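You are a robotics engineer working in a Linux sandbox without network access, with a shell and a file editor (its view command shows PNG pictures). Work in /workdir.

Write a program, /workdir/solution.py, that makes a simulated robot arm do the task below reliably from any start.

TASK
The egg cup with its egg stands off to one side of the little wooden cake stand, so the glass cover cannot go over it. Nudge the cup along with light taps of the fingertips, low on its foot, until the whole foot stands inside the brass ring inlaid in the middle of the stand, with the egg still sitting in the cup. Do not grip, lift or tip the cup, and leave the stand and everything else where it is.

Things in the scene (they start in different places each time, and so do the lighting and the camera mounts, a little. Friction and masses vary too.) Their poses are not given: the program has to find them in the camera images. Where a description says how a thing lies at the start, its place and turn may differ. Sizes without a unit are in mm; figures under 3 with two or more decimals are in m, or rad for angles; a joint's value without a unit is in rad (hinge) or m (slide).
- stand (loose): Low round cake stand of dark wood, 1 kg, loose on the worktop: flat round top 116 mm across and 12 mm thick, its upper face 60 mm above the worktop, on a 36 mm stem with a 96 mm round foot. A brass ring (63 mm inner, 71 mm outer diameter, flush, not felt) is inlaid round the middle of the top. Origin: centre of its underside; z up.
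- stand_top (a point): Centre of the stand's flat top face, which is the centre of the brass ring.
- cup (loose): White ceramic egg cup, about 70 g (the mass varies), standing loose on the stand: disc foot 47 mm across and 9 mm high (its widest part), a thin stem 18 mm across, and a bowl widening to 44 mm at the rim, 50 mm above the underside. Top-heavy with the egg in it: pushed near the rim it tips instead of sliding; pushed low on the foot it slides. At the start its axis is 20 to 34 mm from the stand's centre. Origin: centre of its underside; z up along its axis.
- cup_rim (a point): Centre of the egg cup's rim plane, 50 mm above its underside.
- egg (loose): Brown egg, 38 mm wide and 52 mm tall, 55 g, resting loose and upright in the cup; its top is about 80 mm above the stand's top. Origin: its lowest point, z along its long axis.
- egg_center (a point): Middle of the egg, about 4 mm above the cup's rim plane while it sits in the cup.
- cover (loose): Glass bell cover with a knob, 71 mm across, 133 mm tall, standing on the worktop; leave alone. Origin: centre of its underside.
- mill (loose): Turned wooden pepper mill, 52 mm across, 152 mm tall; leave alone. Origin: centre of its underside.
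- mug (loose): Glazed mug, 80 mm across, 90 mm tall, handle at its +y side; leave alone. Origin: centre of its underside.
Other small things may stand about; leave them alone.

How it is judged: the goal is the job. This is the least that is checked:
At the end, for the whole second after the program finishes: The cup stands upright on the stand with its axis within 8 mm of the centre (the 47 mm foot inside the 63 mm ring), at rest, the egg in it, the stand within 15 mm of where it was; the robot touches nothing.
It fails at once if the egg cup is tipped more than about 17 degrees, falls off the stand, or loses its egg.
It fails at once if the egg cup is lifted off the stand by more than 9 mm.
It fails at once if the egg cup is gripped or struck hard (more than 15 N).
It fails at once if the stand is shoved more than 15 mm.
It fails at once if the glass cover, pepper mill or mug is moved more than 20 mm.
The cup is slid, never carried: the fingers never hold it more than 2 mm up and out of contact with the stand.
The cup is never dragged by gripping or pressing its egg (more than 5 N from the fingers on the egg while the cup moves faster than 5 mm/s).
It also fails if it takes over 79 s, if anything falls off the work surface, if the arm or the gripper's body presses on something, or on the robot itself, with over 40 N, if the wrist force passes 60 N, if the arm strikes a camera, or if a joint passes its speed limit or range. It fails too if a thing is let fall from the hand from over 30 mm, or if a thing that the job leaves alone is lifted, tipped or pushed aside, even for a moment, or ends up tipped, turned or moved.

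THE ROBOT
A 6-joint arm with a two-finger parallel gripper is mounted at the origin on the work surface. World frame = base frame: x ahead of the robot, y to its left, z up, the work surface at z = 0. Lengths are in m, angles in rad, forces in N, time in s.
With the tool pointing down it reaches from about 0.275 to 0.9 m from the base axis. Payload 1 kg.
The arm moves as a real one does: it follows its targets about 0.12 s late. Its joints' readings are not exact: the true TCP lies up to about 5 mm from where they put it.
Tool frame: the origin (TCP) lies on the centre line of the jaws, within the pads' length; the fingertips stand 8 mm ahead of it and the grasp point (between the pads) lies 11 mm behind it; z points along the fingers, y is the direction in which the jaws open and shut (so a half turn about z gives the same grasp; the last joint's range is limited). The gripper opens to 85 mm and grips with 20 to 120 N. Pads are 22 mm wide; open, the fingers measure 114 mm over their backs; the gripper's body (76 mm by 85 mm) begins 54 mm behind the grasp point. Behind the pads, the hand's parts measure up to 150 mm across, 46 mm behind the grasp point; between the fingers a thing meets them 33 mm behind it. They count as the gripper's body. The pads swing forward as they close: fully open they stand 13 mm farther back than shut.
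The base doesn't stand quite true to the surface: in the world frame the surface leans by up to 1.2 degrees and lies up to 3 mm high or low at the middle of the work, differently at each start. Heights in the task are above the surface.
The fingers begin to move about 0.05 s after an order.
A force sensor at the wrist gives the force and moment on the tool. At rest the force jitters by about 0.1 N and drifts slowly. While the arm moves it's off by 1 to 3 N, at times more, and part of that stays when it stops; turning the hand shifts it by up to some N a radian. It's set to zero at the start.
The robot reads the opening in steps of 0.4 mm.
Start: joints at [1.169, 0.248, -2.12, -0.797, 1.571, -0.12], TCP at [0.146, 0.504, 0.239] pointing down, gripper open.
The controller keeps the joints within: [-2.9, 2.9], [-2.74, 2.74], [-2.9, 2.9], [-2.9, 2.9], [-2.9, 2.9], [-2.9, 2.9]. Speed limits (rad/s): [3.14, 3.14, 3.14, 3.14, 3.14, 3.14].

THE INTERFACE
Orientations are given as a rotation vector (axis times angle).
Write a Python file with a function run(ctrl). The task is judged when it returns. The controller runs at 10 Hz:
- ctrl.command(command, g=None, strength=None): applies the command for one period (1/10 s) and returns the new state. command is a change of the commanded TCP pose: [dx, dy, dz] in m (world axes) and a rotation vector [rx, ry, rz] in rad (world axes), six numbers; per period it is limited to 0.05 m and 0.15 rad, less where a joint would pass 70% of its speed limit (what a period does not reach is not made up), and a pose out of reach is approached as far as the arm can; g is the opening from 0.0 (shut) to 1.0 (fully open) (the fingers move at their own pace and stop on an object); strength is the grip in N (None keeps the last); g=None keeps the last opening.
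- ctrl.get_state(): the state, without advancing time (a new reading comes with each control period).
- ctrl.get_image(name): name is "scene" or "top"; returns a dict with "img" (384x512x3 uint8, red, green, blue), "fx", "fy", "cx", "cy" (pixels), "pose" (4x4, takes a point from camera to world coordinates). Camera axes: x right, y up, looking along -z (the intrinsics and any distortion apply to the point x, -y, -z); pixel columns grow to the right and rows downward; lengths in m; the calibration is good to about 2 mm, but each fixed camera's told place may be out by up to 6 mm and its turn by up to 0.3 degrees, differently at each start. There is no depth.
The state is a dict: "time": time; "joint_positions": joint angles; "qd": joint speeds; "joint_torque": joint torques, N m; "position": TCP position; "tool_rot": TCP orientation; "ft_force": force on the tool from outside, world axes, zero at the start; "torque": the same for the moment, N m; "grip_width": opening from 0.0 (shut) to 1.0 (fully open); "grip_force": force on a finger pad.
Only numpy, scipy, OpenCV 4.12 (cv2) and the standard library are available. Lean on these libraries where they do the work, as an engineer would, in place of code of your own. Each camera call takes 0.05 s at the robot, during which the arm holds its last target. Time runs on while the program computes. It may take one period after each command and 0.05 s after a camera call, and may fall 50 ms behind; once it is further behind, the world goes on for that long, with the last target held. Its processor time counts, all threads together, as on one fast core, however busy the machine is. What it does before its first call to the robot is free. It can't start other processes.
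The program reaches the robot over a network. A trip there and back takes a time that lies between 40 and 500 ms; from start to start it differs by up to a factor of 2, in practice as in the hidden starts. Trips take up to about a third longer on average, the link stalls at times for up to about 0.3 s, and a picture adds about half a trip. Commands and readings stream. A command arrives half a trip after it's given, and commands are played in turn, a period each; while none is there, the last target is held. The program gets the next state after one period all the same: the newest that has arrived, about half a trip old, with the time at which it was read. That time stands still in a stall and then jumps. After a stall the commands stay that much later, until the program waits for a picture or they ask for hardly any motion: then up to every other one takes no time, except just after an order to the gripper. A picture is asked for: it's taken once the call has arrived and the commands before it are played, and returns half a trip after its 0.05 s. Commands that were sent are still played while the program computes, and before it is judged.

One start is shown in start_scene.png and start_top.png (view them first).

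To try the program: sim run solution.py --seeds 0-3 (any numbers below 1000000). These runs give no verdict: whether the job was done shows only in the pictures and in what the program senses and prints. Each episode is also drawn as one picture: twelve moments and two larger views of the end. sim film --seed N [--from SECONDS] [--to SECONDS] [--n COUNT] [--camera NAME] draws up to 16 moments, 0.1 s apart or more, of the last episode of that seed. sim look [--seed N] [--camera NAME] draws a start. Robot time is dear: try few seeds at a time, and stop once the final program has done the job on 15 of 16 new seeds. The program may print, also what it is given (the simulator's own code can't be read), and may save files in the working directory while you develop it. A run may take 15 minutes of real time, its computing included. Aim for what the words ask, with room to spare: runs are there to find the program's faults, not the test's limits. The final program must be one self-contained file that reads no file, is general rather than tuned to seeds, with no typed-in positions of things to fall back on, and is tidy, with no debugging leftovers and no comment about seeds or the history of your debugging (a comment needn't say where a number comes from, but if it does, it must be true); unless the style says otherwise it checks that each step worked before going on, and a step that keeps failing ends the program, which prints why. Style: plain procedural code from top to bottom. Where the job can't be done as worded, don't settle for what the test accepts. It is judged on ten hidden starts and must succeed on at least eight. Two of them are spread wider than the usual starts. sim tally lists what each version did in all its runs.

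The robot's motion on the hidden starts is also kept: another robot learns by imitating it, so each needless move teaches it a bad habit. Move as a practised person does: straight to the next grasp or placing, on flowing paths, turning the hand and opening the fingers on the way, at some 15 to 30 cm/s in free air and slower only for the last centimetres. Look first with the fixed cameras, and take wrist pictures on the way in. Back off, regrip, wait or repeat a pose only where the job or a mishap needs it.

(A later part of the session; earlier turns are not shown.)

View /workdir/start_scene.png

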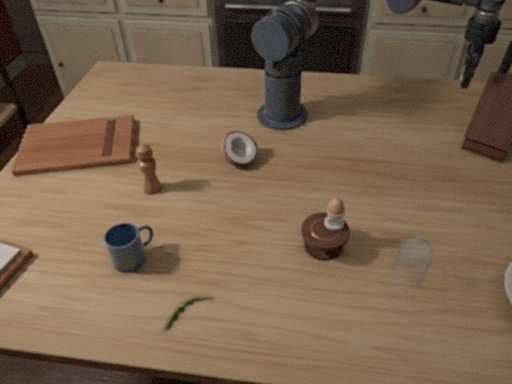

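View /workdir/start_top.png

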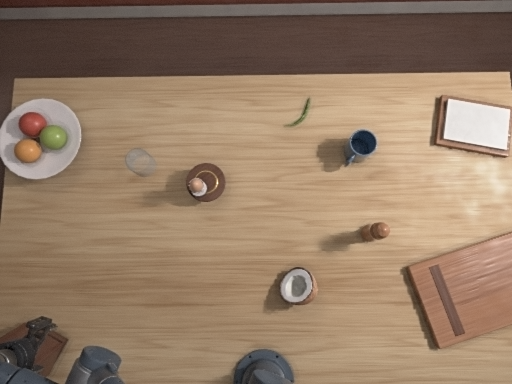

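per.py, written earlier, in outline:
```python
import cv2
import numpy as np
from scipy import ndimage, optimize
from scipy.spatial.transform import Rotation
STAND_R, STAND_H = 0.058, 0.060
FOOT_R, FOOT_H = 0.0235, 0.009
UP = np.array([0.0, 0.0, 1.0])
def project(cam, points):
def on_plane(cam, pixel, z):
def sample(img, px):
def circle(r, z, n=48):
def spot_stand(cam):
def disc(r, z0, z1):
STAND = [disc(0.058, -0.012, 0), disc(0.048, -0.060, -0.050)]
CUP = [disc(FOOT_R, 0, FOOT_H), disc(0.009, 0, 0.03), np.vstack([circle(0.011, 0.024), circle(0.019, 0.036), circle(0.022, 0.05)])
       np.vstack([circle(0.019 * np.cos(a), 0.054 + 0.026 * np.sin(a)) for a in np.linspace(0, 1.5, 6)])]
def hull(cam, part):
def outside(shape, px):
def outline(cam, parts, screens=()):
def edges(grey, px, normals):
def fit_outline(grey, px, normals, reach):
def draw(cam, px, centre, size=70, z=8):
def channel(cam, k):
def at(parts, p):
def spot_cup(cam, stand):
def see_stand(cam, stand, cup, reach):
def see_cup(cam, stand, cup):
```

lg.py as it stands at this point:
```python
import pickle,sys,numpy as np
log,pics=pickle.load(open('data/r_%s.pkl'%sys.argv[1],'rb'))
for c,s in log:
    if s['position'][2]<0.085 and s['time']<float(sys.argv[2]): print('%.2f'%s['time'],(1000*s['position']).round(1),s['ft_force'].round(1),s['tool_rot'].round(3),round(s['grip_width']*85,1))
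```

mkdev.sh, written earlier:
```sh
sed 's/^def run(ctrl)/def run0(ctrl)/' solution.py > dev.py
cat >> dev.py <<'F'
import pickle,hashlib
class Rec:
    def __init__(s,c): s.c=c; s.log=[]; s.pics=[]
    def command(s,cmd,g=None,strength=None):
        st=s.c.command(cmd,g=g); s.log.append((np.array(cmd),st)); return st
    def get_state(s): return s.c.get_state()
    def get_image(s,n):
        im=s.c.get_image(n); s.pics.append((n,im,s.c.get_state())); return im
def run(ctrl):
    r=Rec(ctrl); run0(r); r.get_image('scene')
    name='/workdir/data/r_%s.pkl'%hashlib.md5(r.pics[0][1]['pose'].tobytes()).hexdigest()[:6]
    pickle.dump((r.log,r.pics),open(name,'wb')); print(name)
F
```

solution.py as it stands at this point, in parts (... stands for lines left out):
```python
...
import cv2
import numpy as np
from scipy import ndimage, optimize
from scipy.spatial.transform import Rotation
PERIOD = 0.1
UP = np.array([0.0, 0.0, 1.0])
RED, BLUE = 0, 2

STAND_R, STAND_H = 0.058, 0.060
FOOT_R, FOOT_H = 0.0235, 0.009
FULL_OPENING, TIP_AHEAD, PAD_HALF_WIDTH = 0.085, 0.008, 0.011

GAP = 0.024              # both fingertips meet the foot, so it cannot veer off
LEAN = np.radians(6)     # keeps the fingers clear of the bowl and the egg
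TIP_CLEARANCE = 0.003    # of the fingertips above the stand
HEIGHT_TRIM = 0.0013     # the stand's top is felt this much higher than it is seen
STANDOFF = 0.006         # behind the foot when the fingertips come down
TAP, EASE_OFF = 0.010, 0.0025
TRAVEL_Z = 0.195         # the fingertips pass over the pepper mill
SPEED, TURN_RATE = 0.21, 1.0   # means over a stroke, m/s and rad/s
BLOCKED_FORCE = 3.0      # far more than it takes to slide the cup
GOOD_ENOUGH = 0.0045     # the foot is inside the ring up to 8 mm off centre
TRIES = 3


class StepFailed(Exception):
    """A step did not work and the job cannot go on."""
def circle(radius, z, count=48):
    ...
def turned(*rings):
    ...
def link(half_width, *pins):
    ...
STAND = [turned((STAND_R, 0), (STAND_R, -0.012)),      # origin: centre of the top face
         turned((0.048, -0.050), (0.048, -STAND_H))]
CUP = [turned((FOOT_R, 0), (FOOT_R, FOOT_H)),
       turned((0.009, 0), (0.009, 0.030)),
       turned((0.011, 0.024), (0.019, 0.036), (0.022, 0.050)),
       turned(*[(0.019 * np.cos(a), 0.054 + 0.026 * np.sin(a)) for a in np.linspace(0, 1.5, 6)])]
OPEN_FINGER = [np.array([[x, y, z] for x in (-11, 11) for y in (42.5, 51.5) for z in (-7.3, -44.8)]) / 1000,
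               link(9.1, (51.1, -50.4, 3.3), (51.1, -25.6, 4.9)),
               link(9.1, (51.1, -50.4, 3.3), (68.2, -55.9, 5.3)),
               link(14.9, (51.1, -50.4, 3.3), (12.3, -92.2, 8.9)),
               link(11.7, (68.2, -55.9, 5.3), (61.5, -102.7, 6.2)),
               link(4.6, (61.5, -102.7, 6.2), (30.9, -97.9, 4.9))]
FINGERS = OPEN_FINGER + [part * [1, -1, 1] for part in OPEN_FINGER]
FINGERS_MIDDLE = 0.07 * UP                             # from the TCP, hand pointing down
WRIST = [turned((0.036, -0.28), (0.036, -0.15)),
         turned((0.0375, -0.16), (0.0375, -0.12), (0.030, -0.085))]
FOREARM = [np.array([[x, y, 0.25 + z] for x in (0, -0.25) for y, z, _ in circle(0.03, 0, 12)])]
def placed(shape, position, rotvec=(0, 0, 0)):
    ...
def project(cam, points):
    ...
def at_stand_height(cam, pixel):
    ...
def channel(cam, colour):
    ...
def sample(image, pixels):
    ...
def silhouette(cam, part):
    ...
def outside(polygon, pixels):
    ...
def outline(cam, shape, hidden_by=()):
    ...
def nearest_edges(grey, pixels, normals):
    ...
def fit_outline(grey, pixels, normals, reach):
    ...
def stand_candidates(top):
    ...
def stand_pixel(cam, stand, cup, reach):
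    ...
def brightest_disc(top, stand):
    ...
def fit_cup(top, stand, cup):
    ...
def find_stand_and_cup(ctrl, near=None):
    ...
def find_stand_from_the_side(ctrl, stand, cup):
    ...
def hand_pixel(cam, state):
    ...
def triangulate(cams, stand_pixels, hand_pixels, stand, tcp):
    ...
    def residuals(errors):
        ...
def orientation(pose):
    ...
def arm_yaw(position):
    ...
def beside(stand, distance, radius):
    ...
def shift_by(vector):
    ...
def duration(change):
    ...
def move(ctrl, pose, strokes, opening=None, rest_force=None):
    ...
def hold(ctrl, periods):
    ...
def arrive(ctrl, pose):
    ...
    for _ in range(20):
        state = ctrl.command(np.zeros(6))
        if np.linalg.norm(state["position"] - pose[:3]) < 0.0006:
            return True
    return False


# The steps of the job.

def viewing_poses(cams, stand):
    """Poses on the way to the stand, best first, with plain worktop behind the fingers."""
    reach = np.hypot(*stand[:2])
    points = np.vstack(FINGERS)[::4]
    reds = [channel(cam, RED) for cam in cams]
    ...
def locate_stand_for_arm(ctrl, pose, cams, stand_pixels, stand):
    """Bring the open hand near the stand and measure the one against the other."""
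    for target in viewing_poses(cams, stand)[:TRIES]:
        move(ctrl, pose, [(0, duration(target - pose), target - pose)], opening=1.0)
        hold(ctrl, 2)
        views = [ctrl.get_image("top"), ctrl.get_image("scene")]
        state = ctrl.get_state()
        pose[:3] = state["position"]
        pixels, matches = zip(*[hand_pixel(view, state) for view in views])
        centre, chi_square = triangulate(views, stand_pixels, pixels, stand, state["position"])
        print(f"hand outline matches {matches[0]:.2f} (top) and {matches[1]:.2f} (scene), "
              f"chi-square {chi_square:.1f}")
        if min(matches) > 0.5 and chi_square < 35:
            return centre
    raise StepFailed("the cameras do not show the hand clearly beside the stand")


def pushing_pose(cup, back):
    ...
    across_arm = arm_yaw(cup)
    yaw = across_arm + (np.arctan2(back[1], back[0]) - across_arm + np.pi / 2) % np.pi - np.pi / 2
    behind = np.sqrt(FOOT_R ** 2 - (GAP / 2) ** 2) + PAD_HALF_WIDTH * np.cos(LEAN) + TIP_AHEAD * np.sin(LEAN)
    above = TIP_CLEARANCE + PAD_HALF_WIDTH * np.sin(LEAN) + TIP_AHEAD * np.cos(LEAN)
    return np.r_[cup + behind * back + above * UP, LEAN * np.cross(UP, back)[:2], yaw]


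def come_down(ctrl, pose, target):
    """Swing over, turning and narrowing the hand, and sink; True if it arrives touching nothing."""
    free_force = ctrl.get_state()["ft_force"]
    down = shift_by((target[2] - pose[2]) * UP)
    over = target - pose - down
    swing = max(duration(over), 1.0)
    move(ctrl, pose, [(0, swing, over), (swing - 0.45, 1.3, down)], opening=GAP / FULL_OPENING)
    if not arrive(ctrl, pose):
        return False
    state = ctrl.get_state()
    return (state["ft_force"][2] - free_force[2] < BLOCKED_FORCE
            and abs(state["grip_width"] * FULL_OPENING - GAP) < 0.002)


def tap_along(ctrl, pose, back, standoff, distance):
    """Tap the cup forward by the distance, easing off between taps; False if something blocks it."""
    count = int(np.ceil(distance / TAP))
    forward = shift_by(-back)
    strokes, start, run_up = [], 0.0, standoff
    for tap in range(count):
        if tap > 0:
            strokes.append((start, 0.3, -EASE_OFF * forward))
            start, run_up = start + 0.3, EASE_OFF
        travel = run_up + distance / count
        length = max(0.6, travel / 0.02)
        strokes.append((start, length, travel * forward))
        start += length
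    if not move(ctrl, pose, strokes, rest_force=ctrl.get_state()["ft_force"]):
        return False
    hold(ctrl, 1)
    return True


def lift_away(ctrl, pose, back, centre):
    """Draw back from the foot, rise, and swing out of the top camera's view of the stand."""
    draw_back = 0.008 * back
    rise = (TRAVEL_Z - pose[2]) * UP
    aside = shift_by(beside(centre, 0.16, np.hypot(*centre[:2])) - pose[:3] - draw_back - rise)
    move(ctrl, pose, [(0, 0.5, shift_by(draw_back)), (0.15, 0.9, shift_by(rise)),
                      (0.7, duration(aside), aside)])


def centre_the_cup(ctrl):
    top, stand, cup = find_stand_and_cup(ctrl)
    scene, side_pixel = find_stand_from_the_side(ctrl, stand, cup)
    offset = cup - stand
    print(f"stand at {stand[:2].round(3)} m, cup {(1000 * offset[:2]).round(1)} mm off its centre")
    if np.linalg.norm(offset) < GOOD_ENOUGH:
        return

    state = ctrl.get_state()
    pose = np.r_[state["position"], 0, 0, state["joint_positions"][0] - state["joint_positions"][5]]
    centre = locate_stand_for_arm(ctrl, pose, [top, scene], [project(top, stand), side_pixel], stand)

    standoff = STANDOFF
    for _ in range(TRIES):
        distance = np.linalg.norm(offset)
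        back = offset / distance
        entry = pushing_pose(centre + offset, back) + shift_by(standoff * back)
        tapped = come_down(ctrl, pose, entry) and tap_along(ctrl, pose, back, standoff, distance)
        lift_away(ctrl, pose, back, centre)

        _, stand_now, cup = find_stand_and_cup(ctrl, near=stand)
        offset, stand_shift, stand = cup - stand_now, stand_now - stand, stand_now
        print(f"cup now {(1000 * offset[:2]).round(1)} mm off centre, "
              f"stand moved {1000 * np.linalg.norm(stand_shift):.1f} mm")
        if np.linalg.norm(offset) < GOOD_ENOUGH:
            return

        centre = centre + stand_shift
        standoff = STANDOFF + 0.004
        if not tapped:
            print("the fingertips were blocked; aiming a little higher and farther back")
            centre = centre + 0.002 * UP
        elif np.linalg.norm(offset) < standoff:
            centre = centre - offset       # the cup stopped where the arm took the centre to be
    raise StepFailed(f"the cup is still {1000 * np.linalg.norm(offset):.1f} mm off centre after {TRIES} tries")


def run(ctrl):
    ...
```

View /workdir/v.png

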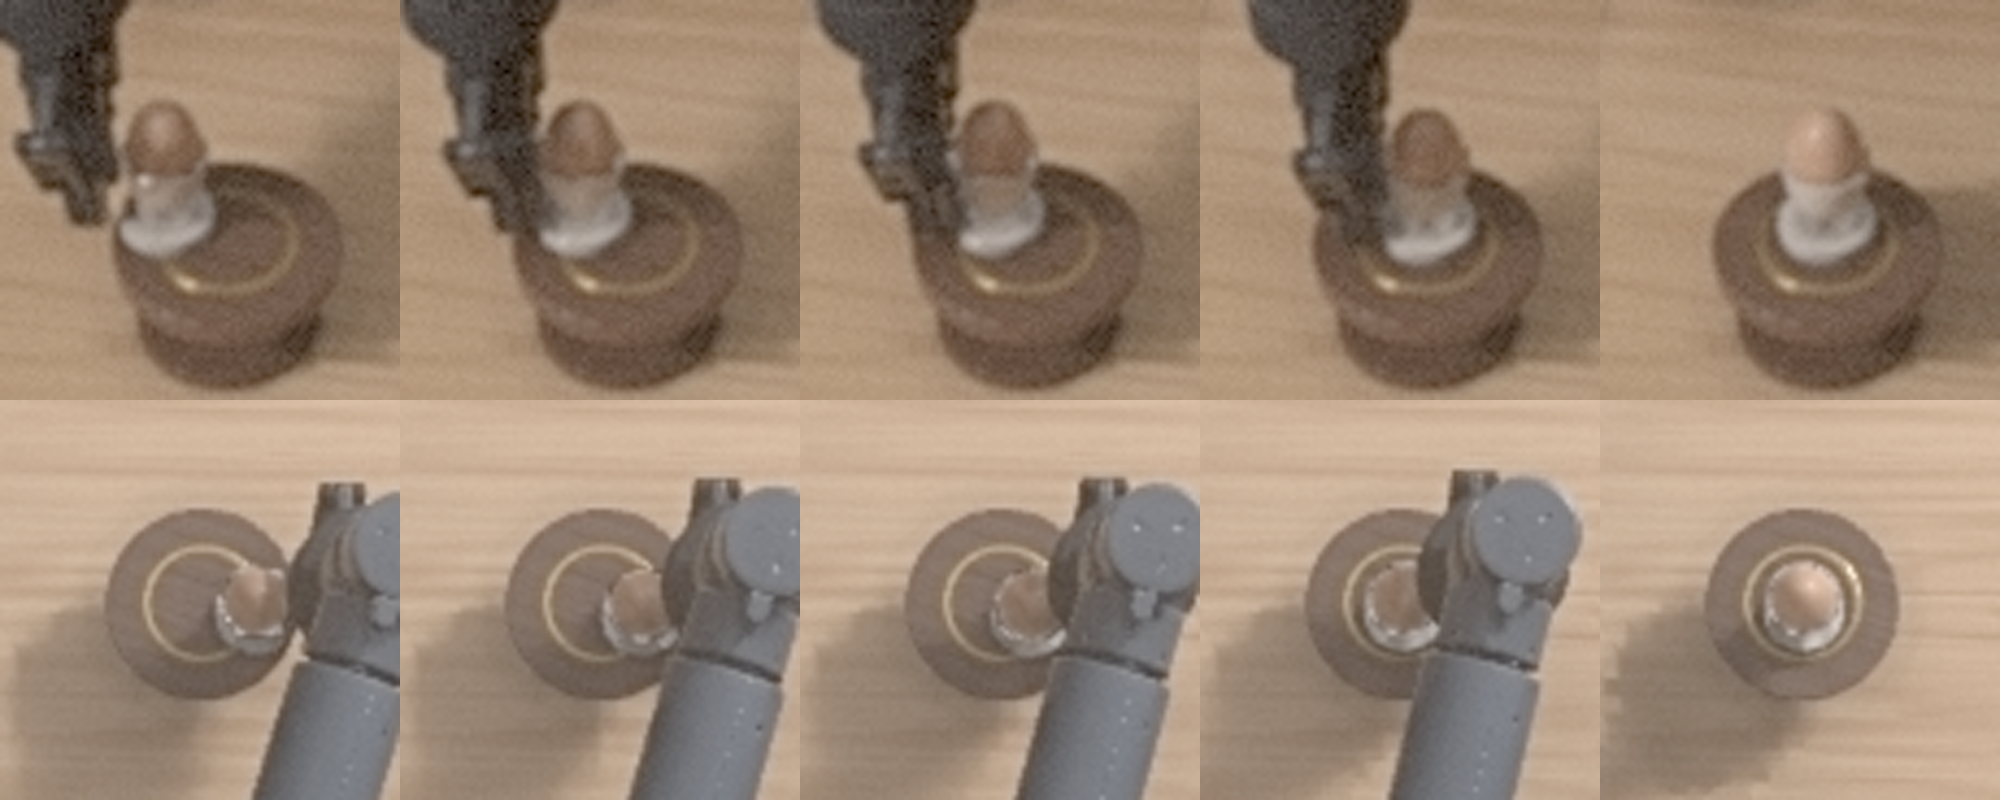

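```bash
cd /workdir; cat > ov.py <<'E'
import subprocess,pickle
from solution import *
from per import draw
exec(open('yw.py').read().split('ims=[]')[0])
log,pics=pickle.load(open('data/r_59743e.pkl','rb'))
cams={n:im for n,im,s in pics[2:4]}; s0=pics[3][2]
sh={n:hand_pixel(c,s0)[0]-project(c,s0['position']+FINGERS_MIDDLE) for n,c in cams.items()}; print(sh)
rows=[]
for n in('scene','top'):
    r=[]
    for t in(8.4,12.0,17.7,23.3):
        o=subprocess.run(['sim','film','--seed','6','--from',str(t),'--to',str(t+.1),'--n','1','--camera',n],capture_output=True,text=True).stdout
        c=dict(cams[n],img=cv2.resize(cv2.imread(o.split()[-1])[:,:600,::-1],(512,384),interpolation=cv2.INTER_AREA))
        s=min(log,key=lambda l:abs(l[1]['time']-t))[1]
        px,nn=outline(c,placed(fingers(23.9),s['position'],s['tool_rot']),placed(WRIST,s['position'],s['tool_rot']))
        r.append(draw(c,px+sh[n],project(c,s['position']+[0,0,0.04]),70,7)); print(t,s['position'],s['joint_positions'])
    rows.append(np.hstack(r))
cv2.imwrite('v.png',np.vstack(rows)[...,::-1])
E
python3 ov.py
```

View /workdir/v.png

```text
{'top': array([-1.46592063,  0.60170481]), 'scene': array([1.2293967, 0.8742252])}
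8.4 [ 0.52739274 -0.08266679  0.07457147] [-0.31298017  0.67495379 -2.20352799 -1.28739414  1.66611333  1.24359292]
12.0 [ 0.53440016 -0.04589804  0.07457553] [-0.24288683  0.67939115 -2.20036443 -1.29549082  1.66723624  1.31404335]
17.7 [ 0.49955641 -0.02442308  0.07459073] [-0.1898908   0.71289616 -2.37201705 -1.60703957  1.60461925 -0.41520975]
23.3 [ 0.58687903 -0.01607895  0.07460725] [-0.1293496   0.71013968 -1.95520297 -0.98423039  1.55638085 -0.0359586 ]
8.4 [ 0.52739274 -0.08266679  0.07457147] [-0.31298017  0.67495379 -2.20352799 -1.28739414  1.66611333  1.24359292]
12.0 [ 0.53440016 -0.04589804  0.07457553] [-0.24288683  0.67939115 -2.20036443 -1.29549082  1.66723624  1.31404335]
17.7 [ 0.49955641 -0.02442308  0.07459073] [-0.1898908   0.71289616 -2.37201705 -1.60703957  1.60461925 -0.41520975]
23.3 [ 0.58687903 -0.01607895  0.07460725] [-0.1293496   0.71013968 -1.95520297 -0.98423039  1.55638085 -0.0359586 ]
```

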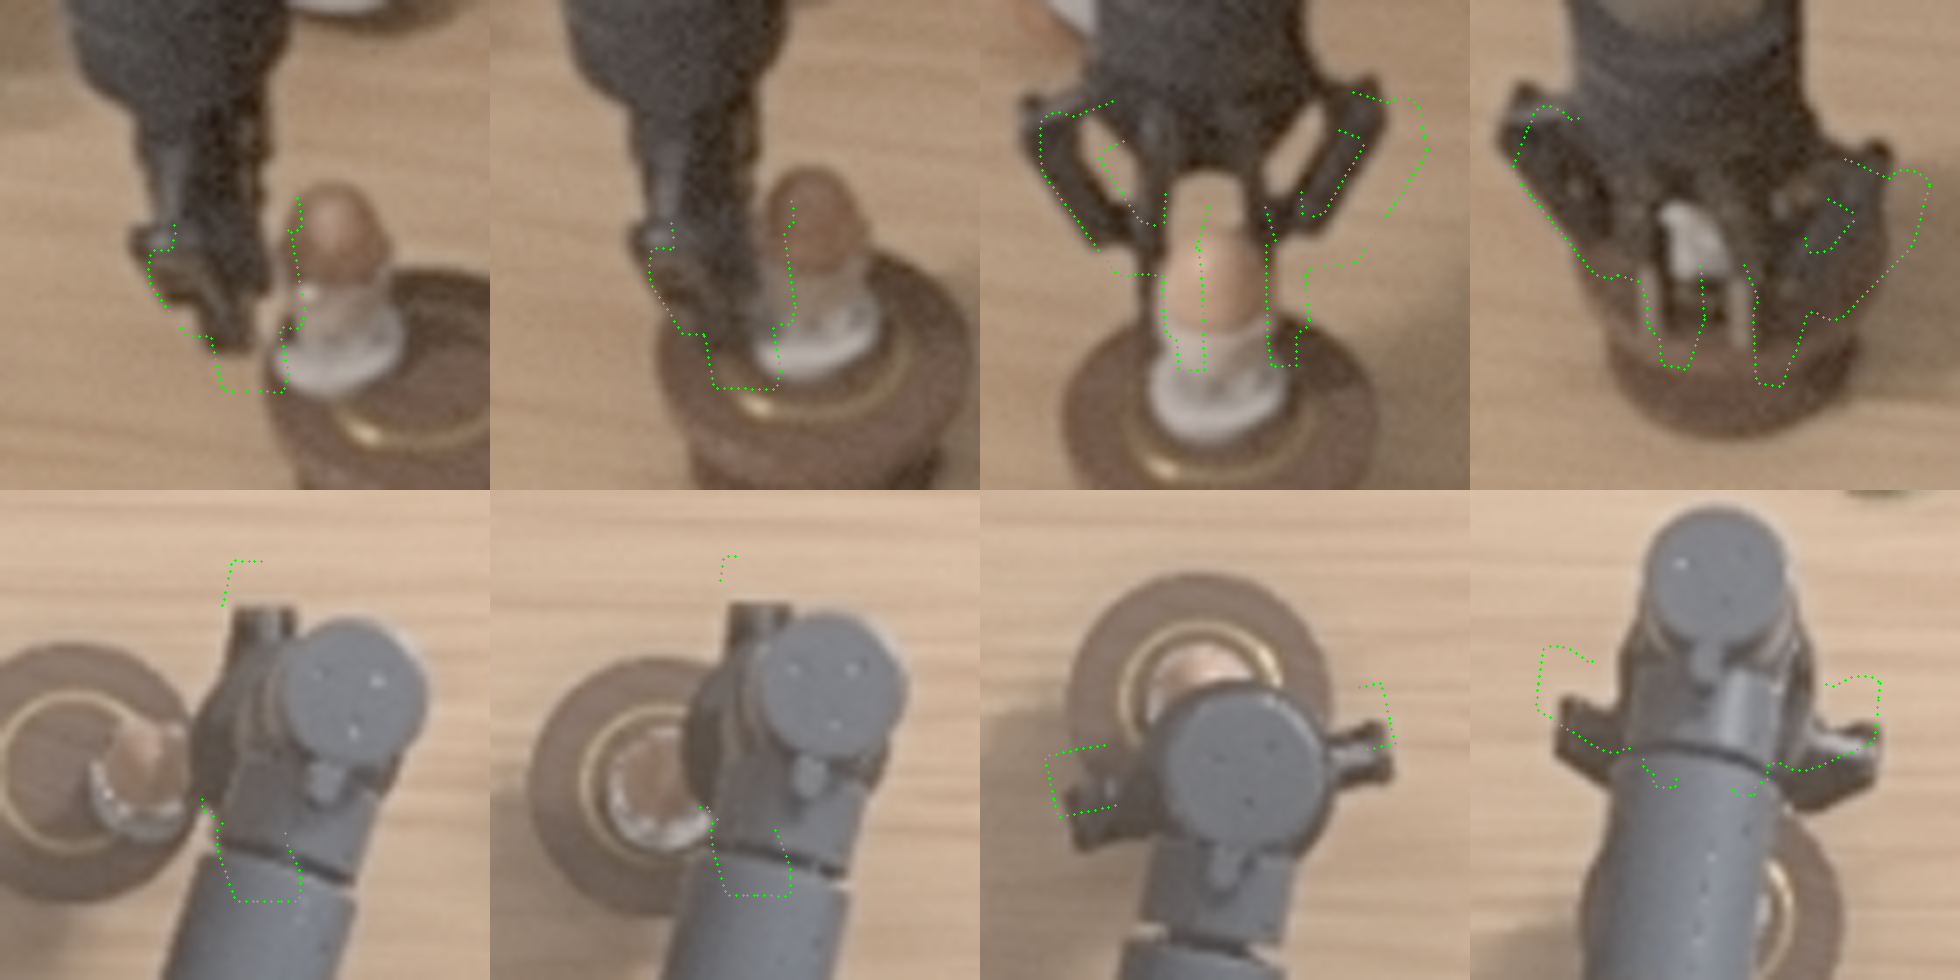

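```bash
cd /workdir; python3 - <<'E'
s=open('ov.py').read()
s=s.replace("    r=[]\n","""    r=[]
    def film(t):
        o=subprocess.run(['sim','film','--seed','6','--from',str(t),'--to',str(t+.1),'--n','1','--camera',n],capture_output=True,text=True).stdout
        return cv2.imread(o.split()[-1])[:,:600,::-1].copy()
    ref=[im for m,im,s in pics if m==n][0]['img']; W=np.float32([[600/512,0,0],[0,600/512,0]]); f0=film(0.1)
    for b in(6,3,1): _,W=cv2.findTransformECC(cv2.GaussianBlur(ref[...,0],(0,0),b),cv2.GaussianBlur(f0[...,0],(0,0),b*1.17),W,cv2.MOTION_AFFINE,(3,200,1e-7))
    print(W)
""")
s=s.replace("cv2.resize(cv2.imread(o.split()[-1])[:,:600,::-1],(512,384),interpolation=cv2.INTER_AREA)","cv2.warpAffine(film(t),W,(512,384),flags=cv2.WARP_INVERSE_MAP|cv2.INTER_CUBIC)")
s=s.replace("        r.append(draw(c,px+sh[n]","""        tips=np.array([[x,y,.008] for x in(-.011,.011) for y in(-.012,.012)]); px=np.vstack([px,project(c,placed([tips],s['position'],s['tool_rot'])[0])])
        r.append(draw(c,px+sh[n]""")
open('ov.py','w').write(s)
E
python3 ov.py
```

View /workdir/v.png

```text
{'top': array([-1.46592063,  0.60170481]), 'scene': array([1.2293967, 0.8742252])}
[[1.1360571e+00 1.5424586e-04 4.5095229e+00]
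 [8.6523141e-07 1.1359919e+00 1.4332545e+00]]
8.4 [ 0.52739274 -0.08266679  0.07457147] [-0.31298017  0.67495379 -2.20352799 -1.28739414  1.66611333  1.24359292]
12.0 [ 0.53440016 -0.04589804  0.07457553] [-0.24288683  0.67939115 -2.20036443 -1.29549082  1.66723624  1.31404335]
17.7 [ 0.49955641 -0.02442308  0.07459073] [-0.1898908   0.71289616 -2.37201705 -1.60703957  1.60461925 -0.41520975]
23.3 [ 0.58687903 -0.01607895  0.07460725] [-0.1293496   0.71013968 -1.95520297 -0.98423039  1.55638085 -0.0359586 ]
[[ 1.1245744e+00 -5.4421635e-05  1.3353075e+01]
 [ 1.9592022e-04  1.1251063e+00  1.5713531e+01]]
8.4 [ 0.52739274 -0.08266679  0.07457147] [-0.31298017  0.67495379 -2.20352799 -1.28739414  1.66611333  1.24359292]
12.0 [ 0.53440016 -0.04589804  0.07457553] [-0.24288683  0.67939115 -2.20036443 -1.29549082  1.66723624  1.31404335]
17.7 [ 0.49955641 -0.02442308  0.07459073] [-0.1898908   0.71289616 -2.37201705 -1.60703957  1.60461925 -0.41520975]
23.3 [ 0.58687903 -0.01607895  0.07460725] [-0.1293496   0.71013968 -1.95520297 -0.98423039  1.55638085 -0.0359586 ]
```

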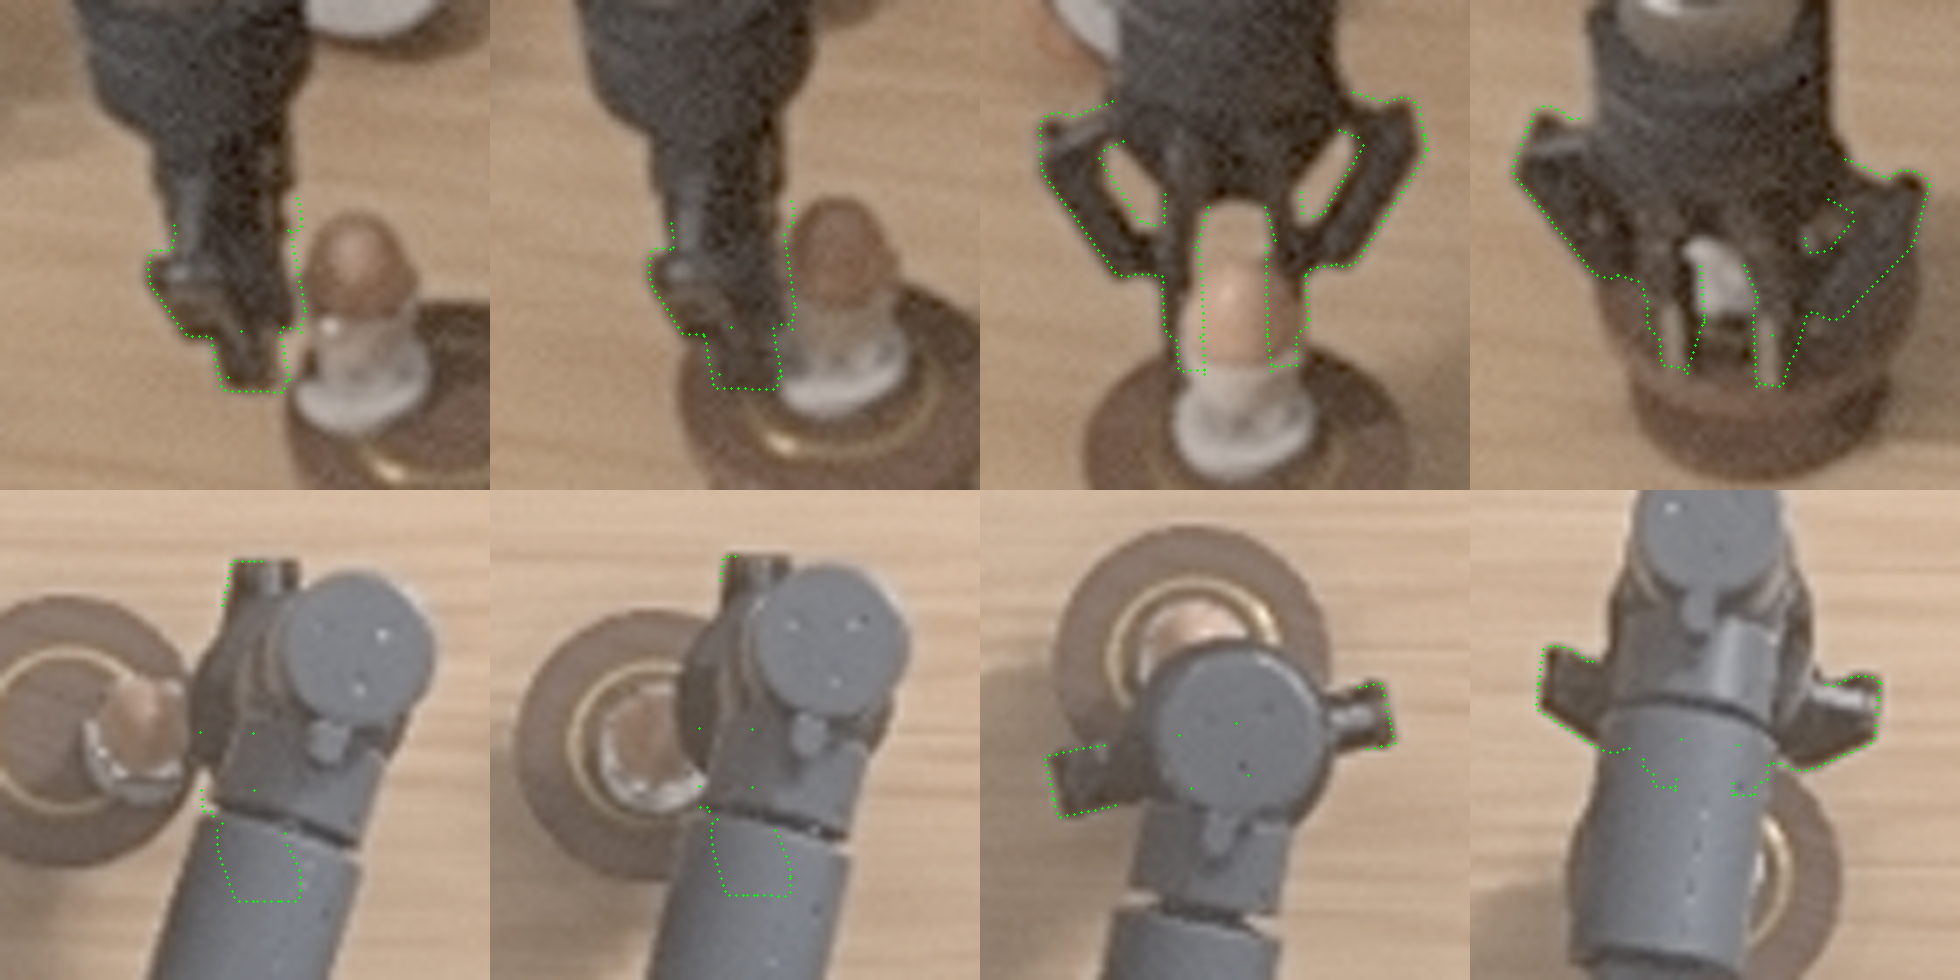

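```bash
cd /workdir; python3 - <<'E'
s=open('solution.py').read()
def rep(a,b):
    global s
    assert s.count(a)==1,a
    s=s.replace(a,b)
def block(a,b,new):
    global s
    s=s[:s.index(a)]+new+s[s.index(b):]
rep("TIP_CLEARANCE = 0.003    #","TIP_CLEARANCE = 0.0033   #")
rep("TAP, EASE_OFF = 0.010, 0.0025\n","TAP, EASE_OFF = 0.010, 0.003\nSHOULDER_DIP = 0.002     # friction holds the shoulder back, and the tips sink, when it reverses\n")
rep("SPEED, TURN_RATE = 0.21, 1.0   # means over a stroke, m/s and rad/s\n","SPEED = 0.20             # mean over a stroke; the peak is pi / 2 times as much\nTURN_RATE = 0.88         # likewise, so the peak stays under the controller's limit\nTOUCH_FORCE = 0.02       # on a pad\n")
block("def move(","# The steps of the job",'''def path(origin, strokes):
    """The pose for each period of overlapping smooth strokes, given as (start, duration, change)."""
    end = max(start + length for start, length, _ in strokes)
    times = PERIOD * np.arange(1, np.ceil(end / PERIOD - 1e-6) + 1)
    return origin + sum(np.outer(0.5 - 0.5 * np.cos(np.pi * np.clip((times - start) / length, 0, 1)), change)
                        for start, length, change in strokes)


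def step(ctrl, pose, target, opening=None):
    """Command the target for one period; `pose` holds the commanded pose and is updated."""
    turn = (orientation(target) * orientation(pose).inv()).as_rotvec()
    state = ctrl.command(np.r_[target[:3] - pose[:3], turn], g=opening)
    pose[:] = target
    return state


def move(ctrl, pose, strokes, opening=None):
    for target in path(pose, strokes):
        step(ctrl, pose, target, opening)


def hold(ctrl, periods):
    for _ in range(periods):
        ctrl.command(np.zeros(6))


def arrive(ctrl, pose):
    """Wait until the readings show the hand at its target; False if it does not get there."""
    for _ in range(20):
        state = ctrl.command(np.zeros(6))
        twist = Rotation.from_rotvec(state["tool_rot"]) * orientation(pose).inv()
        if np.linalg.norm(state["position"] - pose[:3]) < 0.0015 and twist.magnitude() < 0.02:
            return True
    return False


''')
rep("        hold(ctrl, 2)\n","        hold(ctrl, 3)\n")
block("def come_down(","def centre_the_cup",'''def come_down(ctrl, pose, target):
    """Swing over, turning and narrowing the hand, and sink; True if it arrives touching nothing."""
    free_force = ctrl.get_state()["ft_force"]
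    down = shift_by((target[2] - pose[2]) * UP)
    over = target - pose - down
    swing = duration(over)
    move(ctrl, pose, [(0, swing, over), (swing - 0.35, 1.15, down)], opening=GAP / FULL_OPENING)
    if not arrive(ctrl, pose):
        return False
    state = ctrl.get_state()
    if abs(state["grip_width"] * FULL_OPENING - GAP) > 0.003:
        raise StepFailed("the fingers did not take up their gap")
    return state["ft_force"][2] - free_force[2] < BLOCKED_FORCE


def tap_strokes(back, standoff, distance, drop):
    """Even taps that add up to the distance; the hand sinks by `drop` during the first."""
    count = int(np.ceil(distance / TAP))
    first = standoff + distance / count
    time = max(0.6, first / 0.02)
    strokes = [(0, time, shift_by(-first * back)), (0.3, time - 0.3, shift_by(-drop * UP))]
    for _ in range(count - 1):
        strokes += [(time, 0.3, shift_by(EASE_OFF * back)),
                    (time + 0.3, 0.5, shift_by(-(EASE_OFF + distance / count) * back))]
        time += 0.8
    return strokes


def tap_to_centre(ctrl, pose, centre, offset, standoff):
    """Come down behind the cup and tap it along; returns "tapped", "blocked" or "missed"."""
    distance = np.linalg.norm(offset)
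    back = offset / distance
    drop = SHOULDER_DIP * np.clip(2 * back[:2] @ centre[:2] / np.hypot(*centre[:2]), 0, 1)
    entry = pushing_pose(centre + offset, back) + shift_by(standoff * back + drop * UP)
    if not come_down(ctrl, pose, entry):
        return "blocked"

    rest_force = ctrl.get_state()["ft_force"]
    felt = False
    for target in path(pose, tap_strokes(back, standoff, distance, drop)):
        state = step(ctrl, pose, target)
        felt = felt or state["grip_force"] > TOUCH_FORCE
        if np.linalg.norm(state["ft_force"] - rest_force) > BLOCKED_FORCE:
            return "blocked"
        if not felt and (entry[:3] - state["position"]) @ back > standoff + 0.005:
            return "missed"
    hold(ctrl, 2)
    return "tapped"


def lift_away(ctrl, pose, centre, offset):
    """Draw back from the foot, rise, and swing out of the top camera's view of the stand."""
    draw_back = 0.008 * offset / np.linalg.norm(offset)
    rise = (TRAVEL_Z - pose[2]) * UP
    aside = shift_by(beside(centre, 0.16, np.hypot(*centre[:2])) - pose[:3] - draw_back - rise)
    move(ctrl, pose, [(0, 0.4, shift_by(draw_back)), (0.15, 0.8, shift_by(rise)),
                      (0.65, duration(aside), aside)])


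''')
block("        distance = np.linalg.norm(offset)\n        back = offset / distance\n        entry","        _, stand_now",'''        outcome = tap_to_centre(ctrl, pose, centre, offset, standoff)
        lift_away(ctrl, pose, centre, offset)

''')
rep('print(f"cup now {','print(f"{outcome}: cup now {')
block("        if not tapped:","    raise StepFailed(f\"the cup is still",'''        if outcome == "blocked":
            centre = centre + 0.002 * UP
        elif outcome == "missed":
            centre = centre - 0.002 * UP
        elif np.linalg.norm(offset) < standoff:
            centre = centre - offset / 2   # part of the miss lies in where the arm takes the centre to be
''')
open('solution.py','w').write(s)
E
sh mkdev.sh; sim run dev.py --seeds 6,8,15,17 || sim run dev.py --seeds 6
```

```text
seed 6: ran (15.62 s)
  peaks (forces smoothed over 0.04 s; joint_speed as a share of its limit): {'wrist_N': 2.08, 'joint_speed': 0.34}
  printed:
    stand at [ 0.539 -0.011] m, cup [ -5.9 -31.2] mm off its centre
    hand outline matches 0.83 (top) and 0.82 (scene), chi-square 1.7
    tapped: cup now [ 2.2 -1.5] mm off centre, stand moved 0.2 mm
    done: the cup's foot stands inside the ring
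    /workdir/data/r_59743e.pkl
seed 8: ran (14.04 s, 0.1 s of it while the program computed)
  peaks (forces smoothed over 0.04 s; joint_speed as a share of its limit): {'wrist_N': 2.98, 'joint_speed': 0.2}
  printed:
    stand at [0.521 0.119] m, cup [32.   1.2] mm off its centre
    hand outline matches 0.81 (top) and 0.88 (scene), chi-square 1.9
    tapped: cup now [ 2. -1.] mm off centre, stand moved 0.1 mm
    done: the cup's foot stands inside the ring
    /workdir/data/r_d6fe35.pkl
seed 15: ran (14.57 s, 0.15 s of it while the program computed)
  peaks (forces smoothed over 0.04 s; joint_speed as a share of its limit): {'wrist_N': 1.96, 'joint_speed': 0.58}
  printed:
    stand at [0.64  0.008] m, cup [-14.2 -24.5] mm off its centre
    hand outline matches 0.92 (top) and 0.80 (scene), chi-square 4.4
    tapped: cup now [-0.3 -2.2] mm off centre, stand moved 0.2 mm
    done: the cup's foot stands inside the ring
    /workdir/data/r_11cafe.pkl
seed 17: ran (14.48 s, 0.17 s of it while the program computed)
  peaks (forces smoothed over 0.04 s; joint_speed as a share of its limit): {'wrist_N': 1.22, 'joint_speed': 0.38}
  printed:
    stand at [ 0.664 -0.098] m, cup [-10.2  18.5] mm off its centre
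    hand outline matches 0.84 (top) and 0.81 (scene), chi-square 8.1
    stopped: the top camera does not show the cup upright on the stand
    /workdir/data/r_6e70be.pkl
seed 6 drawn, picture: /workdir/pics/film_16_6.png
seed 8 drawn, picture: /workdir/pics/film_16_8.png
seed 15 drawn, picture: /workdir/pics/film_16_15.png
seed 17 drawn, picture: /workdir/pics/film_16_17.png
4 run
```

View /workdir/pics/film_16_17.png

```bash
cd /workdir; cat > lg.py <<'E'
import pickle,sys,numpy as np
for k in sys.argv[1:]:
    log,pics=pickle.load(open('data/r_%s.pkl'%k,'rb')); print(k,'maxcmd',np.max([np.linalg.norm(c[:3]) for c,s in log]).round(3),np.max([np.linalg.norm(c[3:]) for c,s in log]).round(3),[(n,round(s['time'],1)) for n,_,s in pics])
    z=min(s['position'][2] for c,s in log)
    for c,s in log:
        if s['position'][2]<z+0.008: print('%.2f'%s['time'],(1000*s['position']).round(1),s['ft_force'].round(1),round(s['grip_force'],2))
E
python3 lg.py d6fe35 6e70be
python3 - <<'E'
import pickle
from solution import *
from per import draw
log,pics=pickle.load(open('data/r_6e70be.pkl','rb')); tops=[p[1] for p in pics if p[0]=='top']
class C:
    def get_image(s,n): return tops[0]
_,st0,_=find_stand_and_cup(C()); ims=[]
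for top in tops[2:]:
    stand = at_stand_height(top, stand_pixel(top, st0, None, 4)[0])
    cup, _ = fit_cup(top, stand, brightest_disc(top, stand))
    pixel, m = stand_pixel(top, stand, cup, 1); stand = at_stand_height(top, pixel); cup,m2=fit_cup(top,stand,cup); print(stand-st0,cup-stand,m,m2)
    ims.append(draw(top,np.vstack([outline(top,placed(CUP,cup))[0],outline(top,placed(STAND,stand))[0]]),project(top,stand),70,8))
cv2.imwrite('v.png',np.hstack(ims)[...,::-1])
E
```

View /workdir/v.png

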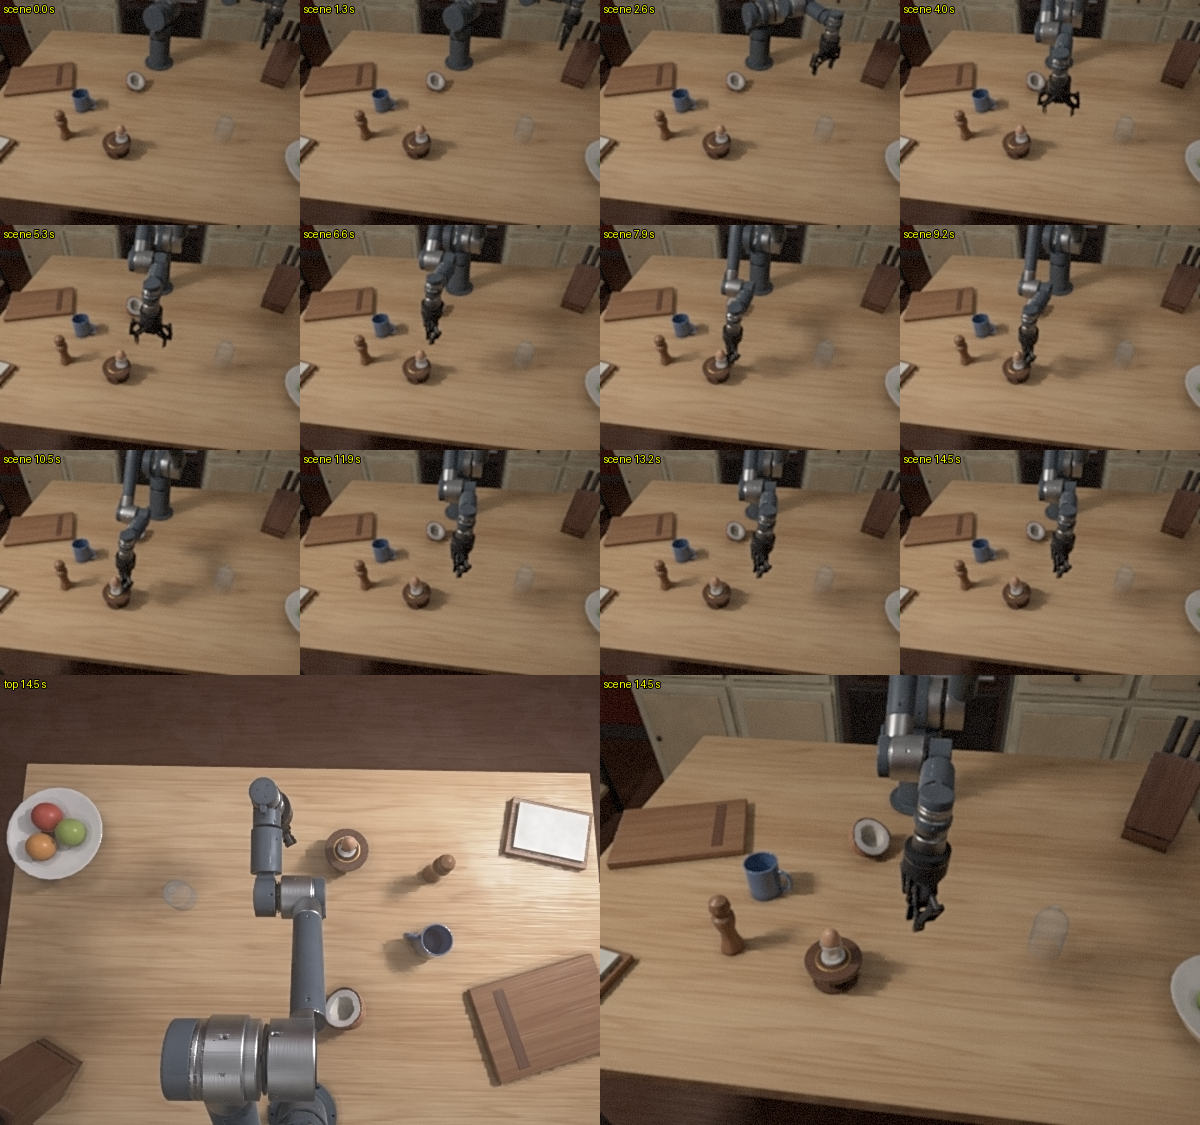

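```text
d6fe35 maxcmd 0.031 0.067 [('top', 0.3), ('scene', 0.8), ('top', 4.0), ('scene', 4.4), ('top', 12.1), ('scene', 12.6)]
6.28 [592.1 122.8  78.4] [-0.6  1.1 -0.6] 0.0
6.38 [592.1 122.8  75.8] [-0.2  1.5 -0.3] 0.0
6.50 [592.5 122.5  75.8] [0.2 0.9 0.3] 0.0
6.58 [592.5 122.5  75.7] [ 0.   1.2 -0.1] 0.0
6.70 [592.3 122.4  75.6] [-0.1  1.  -0.1] 0.0
6.80 [592.1 122.4  75.5] [-0.1  1.   0.2] 0.0
6.89 [591.2 122.3  75. ] [0.2 0.9 0.5] 0.0
6.99 [588.9 122.1  73.7] [0.5 1.2 0.4] 0.0
7.09 [585.6 121.7  72.5] [-0.4  1.3 -0.3] 0.0
7.19 [583.5 121.5  73.4] [-0.   1.2  0.1] 0.1
7.30 [580.8 121.3  73.4] [ 0.4  1.2 -0.4] 0.14
7.39 [579.2 121.1  73.3] [-0.2  0.6  0.2] 0.24
7.50 [578.6 121.1  73.1] [0.1 1.2 1. ] 0.3
7.59 [578.6 121.1  73.2] [0.3 1.  1. ] 0.26
7.70 [579.2 121.2  73.4] [-0.4  1.2  0. ] 0.01
7.79 [581.1 121.3  74.7] [0.3 1.4 0.7] 0.0
7.90 [580.6 121.3  74.2] [-0.2  0.9 -0.6] 0.0
7.99 [578.6 121.5  73.4] [1.  1.3 1. ] 0.17
8.07 [574.1 121.3  71.6] [-0.2  1.1 -0.5] 0.14
8.20 [571.1 121.5  72.2] [-0.1  0.5  0.3] 0.11
8.29 [570.1 121.5  72.5] [-0.1  0.9 -0.1] 0.1
8.40 [570.2 121.5  72.7] [ 0.2  1.1 -0.1] 0.03
8.47 [570.3 121.5  72.6] [-0.1  1.3 -0.5] 0.03
8.60 [572.7 121.8  74.1] [-0.   0.9  1. ] 0.0
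8.68 [572.2 121.7  73.7] [-0.3  1.2 -0.3] 0.0
8.80 [569.8 121.5  73. ] [ 0.2  1.7 -0. ] 0.16
8.90 [566.2 121.2  72.6] [ 0.5  1.8 -0.2] 0.17
9.00 [563.5 121.2  72.8] [0.2 0.9 0.2] 0.15
9.10 [562.4 121.2  72.9] [ 0.2  0.8 -0.1] 0.13
9.20 [562.4 121.1  72.9] [ 0.   1.  -0.1] 0.1
9.30 [562.8 121.2  73.1] [-0.2  1.3  0. ] 0.01
9.40 [564.8 121.4  74.4] [0.6 1.1 0.5] 0.0
9.50 [564.3 121.4  73.9] [-0.6  1.4 -0.3] 0.0
9.60 [561.9 121.1  73. ] [0.9 1.6 0.5] 0.45
9.71 [557.7 120.9  72.3] [-0.1  0.8  0.6] 0.18
9.80 [555.3 120.8  72.6] [0.2 0.9 0.4] 0.12
9.90 [554.2 120.8  72.8] [0.2 1.  0.1] 0.11
10.00 [554.  120.8  73. ] [ 0.1  1.1 -0. ] 0.09
10.10 [554.  120.9  73.1] [-0.1  1.3  0.1] 0.09
10.19 [554.  120.9  73. ] [-0.   1.1 -0.1] 0.09
10.30 [554.2 120.9  73.1] [-0.7  1.2 -0.2] 0.03
10.38 [556.5 121.1  74.5] [ 0.1  1.6 -0.4] 0.0
6e70be maxcmd 0.031 0.138 [('top', 0.2), ('scene', 0.6), ('top', 4.9), ('scene', 5.2), ('top', 11.9), ('top', 12.3), ('top', 12.7), ('scene', 13.1)]
7.42 [643.1 -57.2  77.6] [ 0.3  0.2 -0.3] 0.0
7.53 [642.9 -57.2  74.1] [ 0.3 -0.1 -0.3] 0.0
7.62 [643.3 -57.2  74. ] [ 0.5 -0.3  0.4] 0.0
7.72 [643.2 -57.3  73.9] [ 0.2 -0.8  0.1] 0.0
7.83 [642.9 -57.2  73.6] [ 0.3 -0.4  0.3] 0.0
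7.92 [642.9 -57.1  73.4] [ 0.4 -0.   0.5] 0.0
8.03 [642.6 -57.9  72.9] [ 0.6 -0.5  0.3] 0.0
8.13 [643.3 -60.1  72.4] [ 0.9 -0.5 -0.1] 0.0
8.23 [645.6 -62.8  73.2] [ 0.3 -0.5 -0.1] 0.08
8.32 [646.9 -65.2  73. ] [-0.2 -0.3  0.1] 0.17
8.43 [648.1 -67.3  73.1] [-0.  -0.7 -0.4] 0.14
8.53 [648.6 -68.3  73.1] [ 0.2 -0.1  0.3] 0.14
8.63 [648.6 -68.3  73. ] [ 0.  -0.2  0.1] 0.08
8.73 [648.6 -68.4  73. ] [ 0.2  0.1 -0.1] 0.1
8.82 [648.5 -68.3  73. ] [0.  0.3 0.5] 0.09
8.93 [648.1 -68.3  72.7] [ 0.2 -0.1  0.1] 0.04
9.02 [648.2 -68.3  72.8] [ 0.3 -0.5 -0. ] 0.02
9.13 [649.5 -69.1  73.1] [ 0.3 -0.1  0.2] 0.16
9.23 [651.2 -71.9  73.3] [0.4 0.2 0.1] 0.15
9.32 [651.9 -73.4  73.2] [ 0.3 -0.3  0.1] 0.15
9.42 [651.9 -73.7  73.1] [-0.  -0.3  0.2] 0.11
9.53 [651.9 -73.7  73.2] [ 0.3 -0.2  0.1] 0.13
9.62 [651.9 -73.6  73.2] [ 0.3 -0.3 -0.3] 0.09
9.72 [651.8 -73.6  73.1] [ 0.2 -0.4 -0.2] 0.06
9.82 [651.8 -73.7  73.1] [ 0.2 -0.2  0. ] 0.11
9.93 [652.9 -75.7  73. ] [0.6 0.  0.5] 0.22
10.03 [654.4 -78.8  73. ] [-0.5 -0.1  0.6] 0.17
10.12 [655.2 -80.2  73. ] [ 0.1 -0.2  0.2] 0.17
10.22 [655.4 -80.6  73. ] [0.1 0.  0.2] 0.19
10.32 [655.5 -80.7  73. ] [-0.  -0.1  0.3] 0.18
10.43 [655.5 -80.7  73. ] [ 0.  -0.1  0.4] 0.17
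10.53 [655.4 -80.7  73. ] [ 0.7 -0.5  0.4] 0.13
10.62 [652.7 -79.1  74.3] [-0.  -0.2 -1.4] 0.0
[-8.99889325e-05  2.69166941e-05  0.00000000e+00] [-0.00963974 -0.01209113  0.        ] 0.9024390243902439 0.5254237288135594
[-5.71621864e-05  3.05275856e-06  0.00000000e+00] [-0.00965725 -0.01212648  0.        ] 0.9024390243902439 0.5084745762711864
[-9.70740588e-06  6.12178249e-06  0.00000000e+00] [-0.00966892 -0.01211999  0.        ] 0.9024390243902439 0.5084745762711864
```

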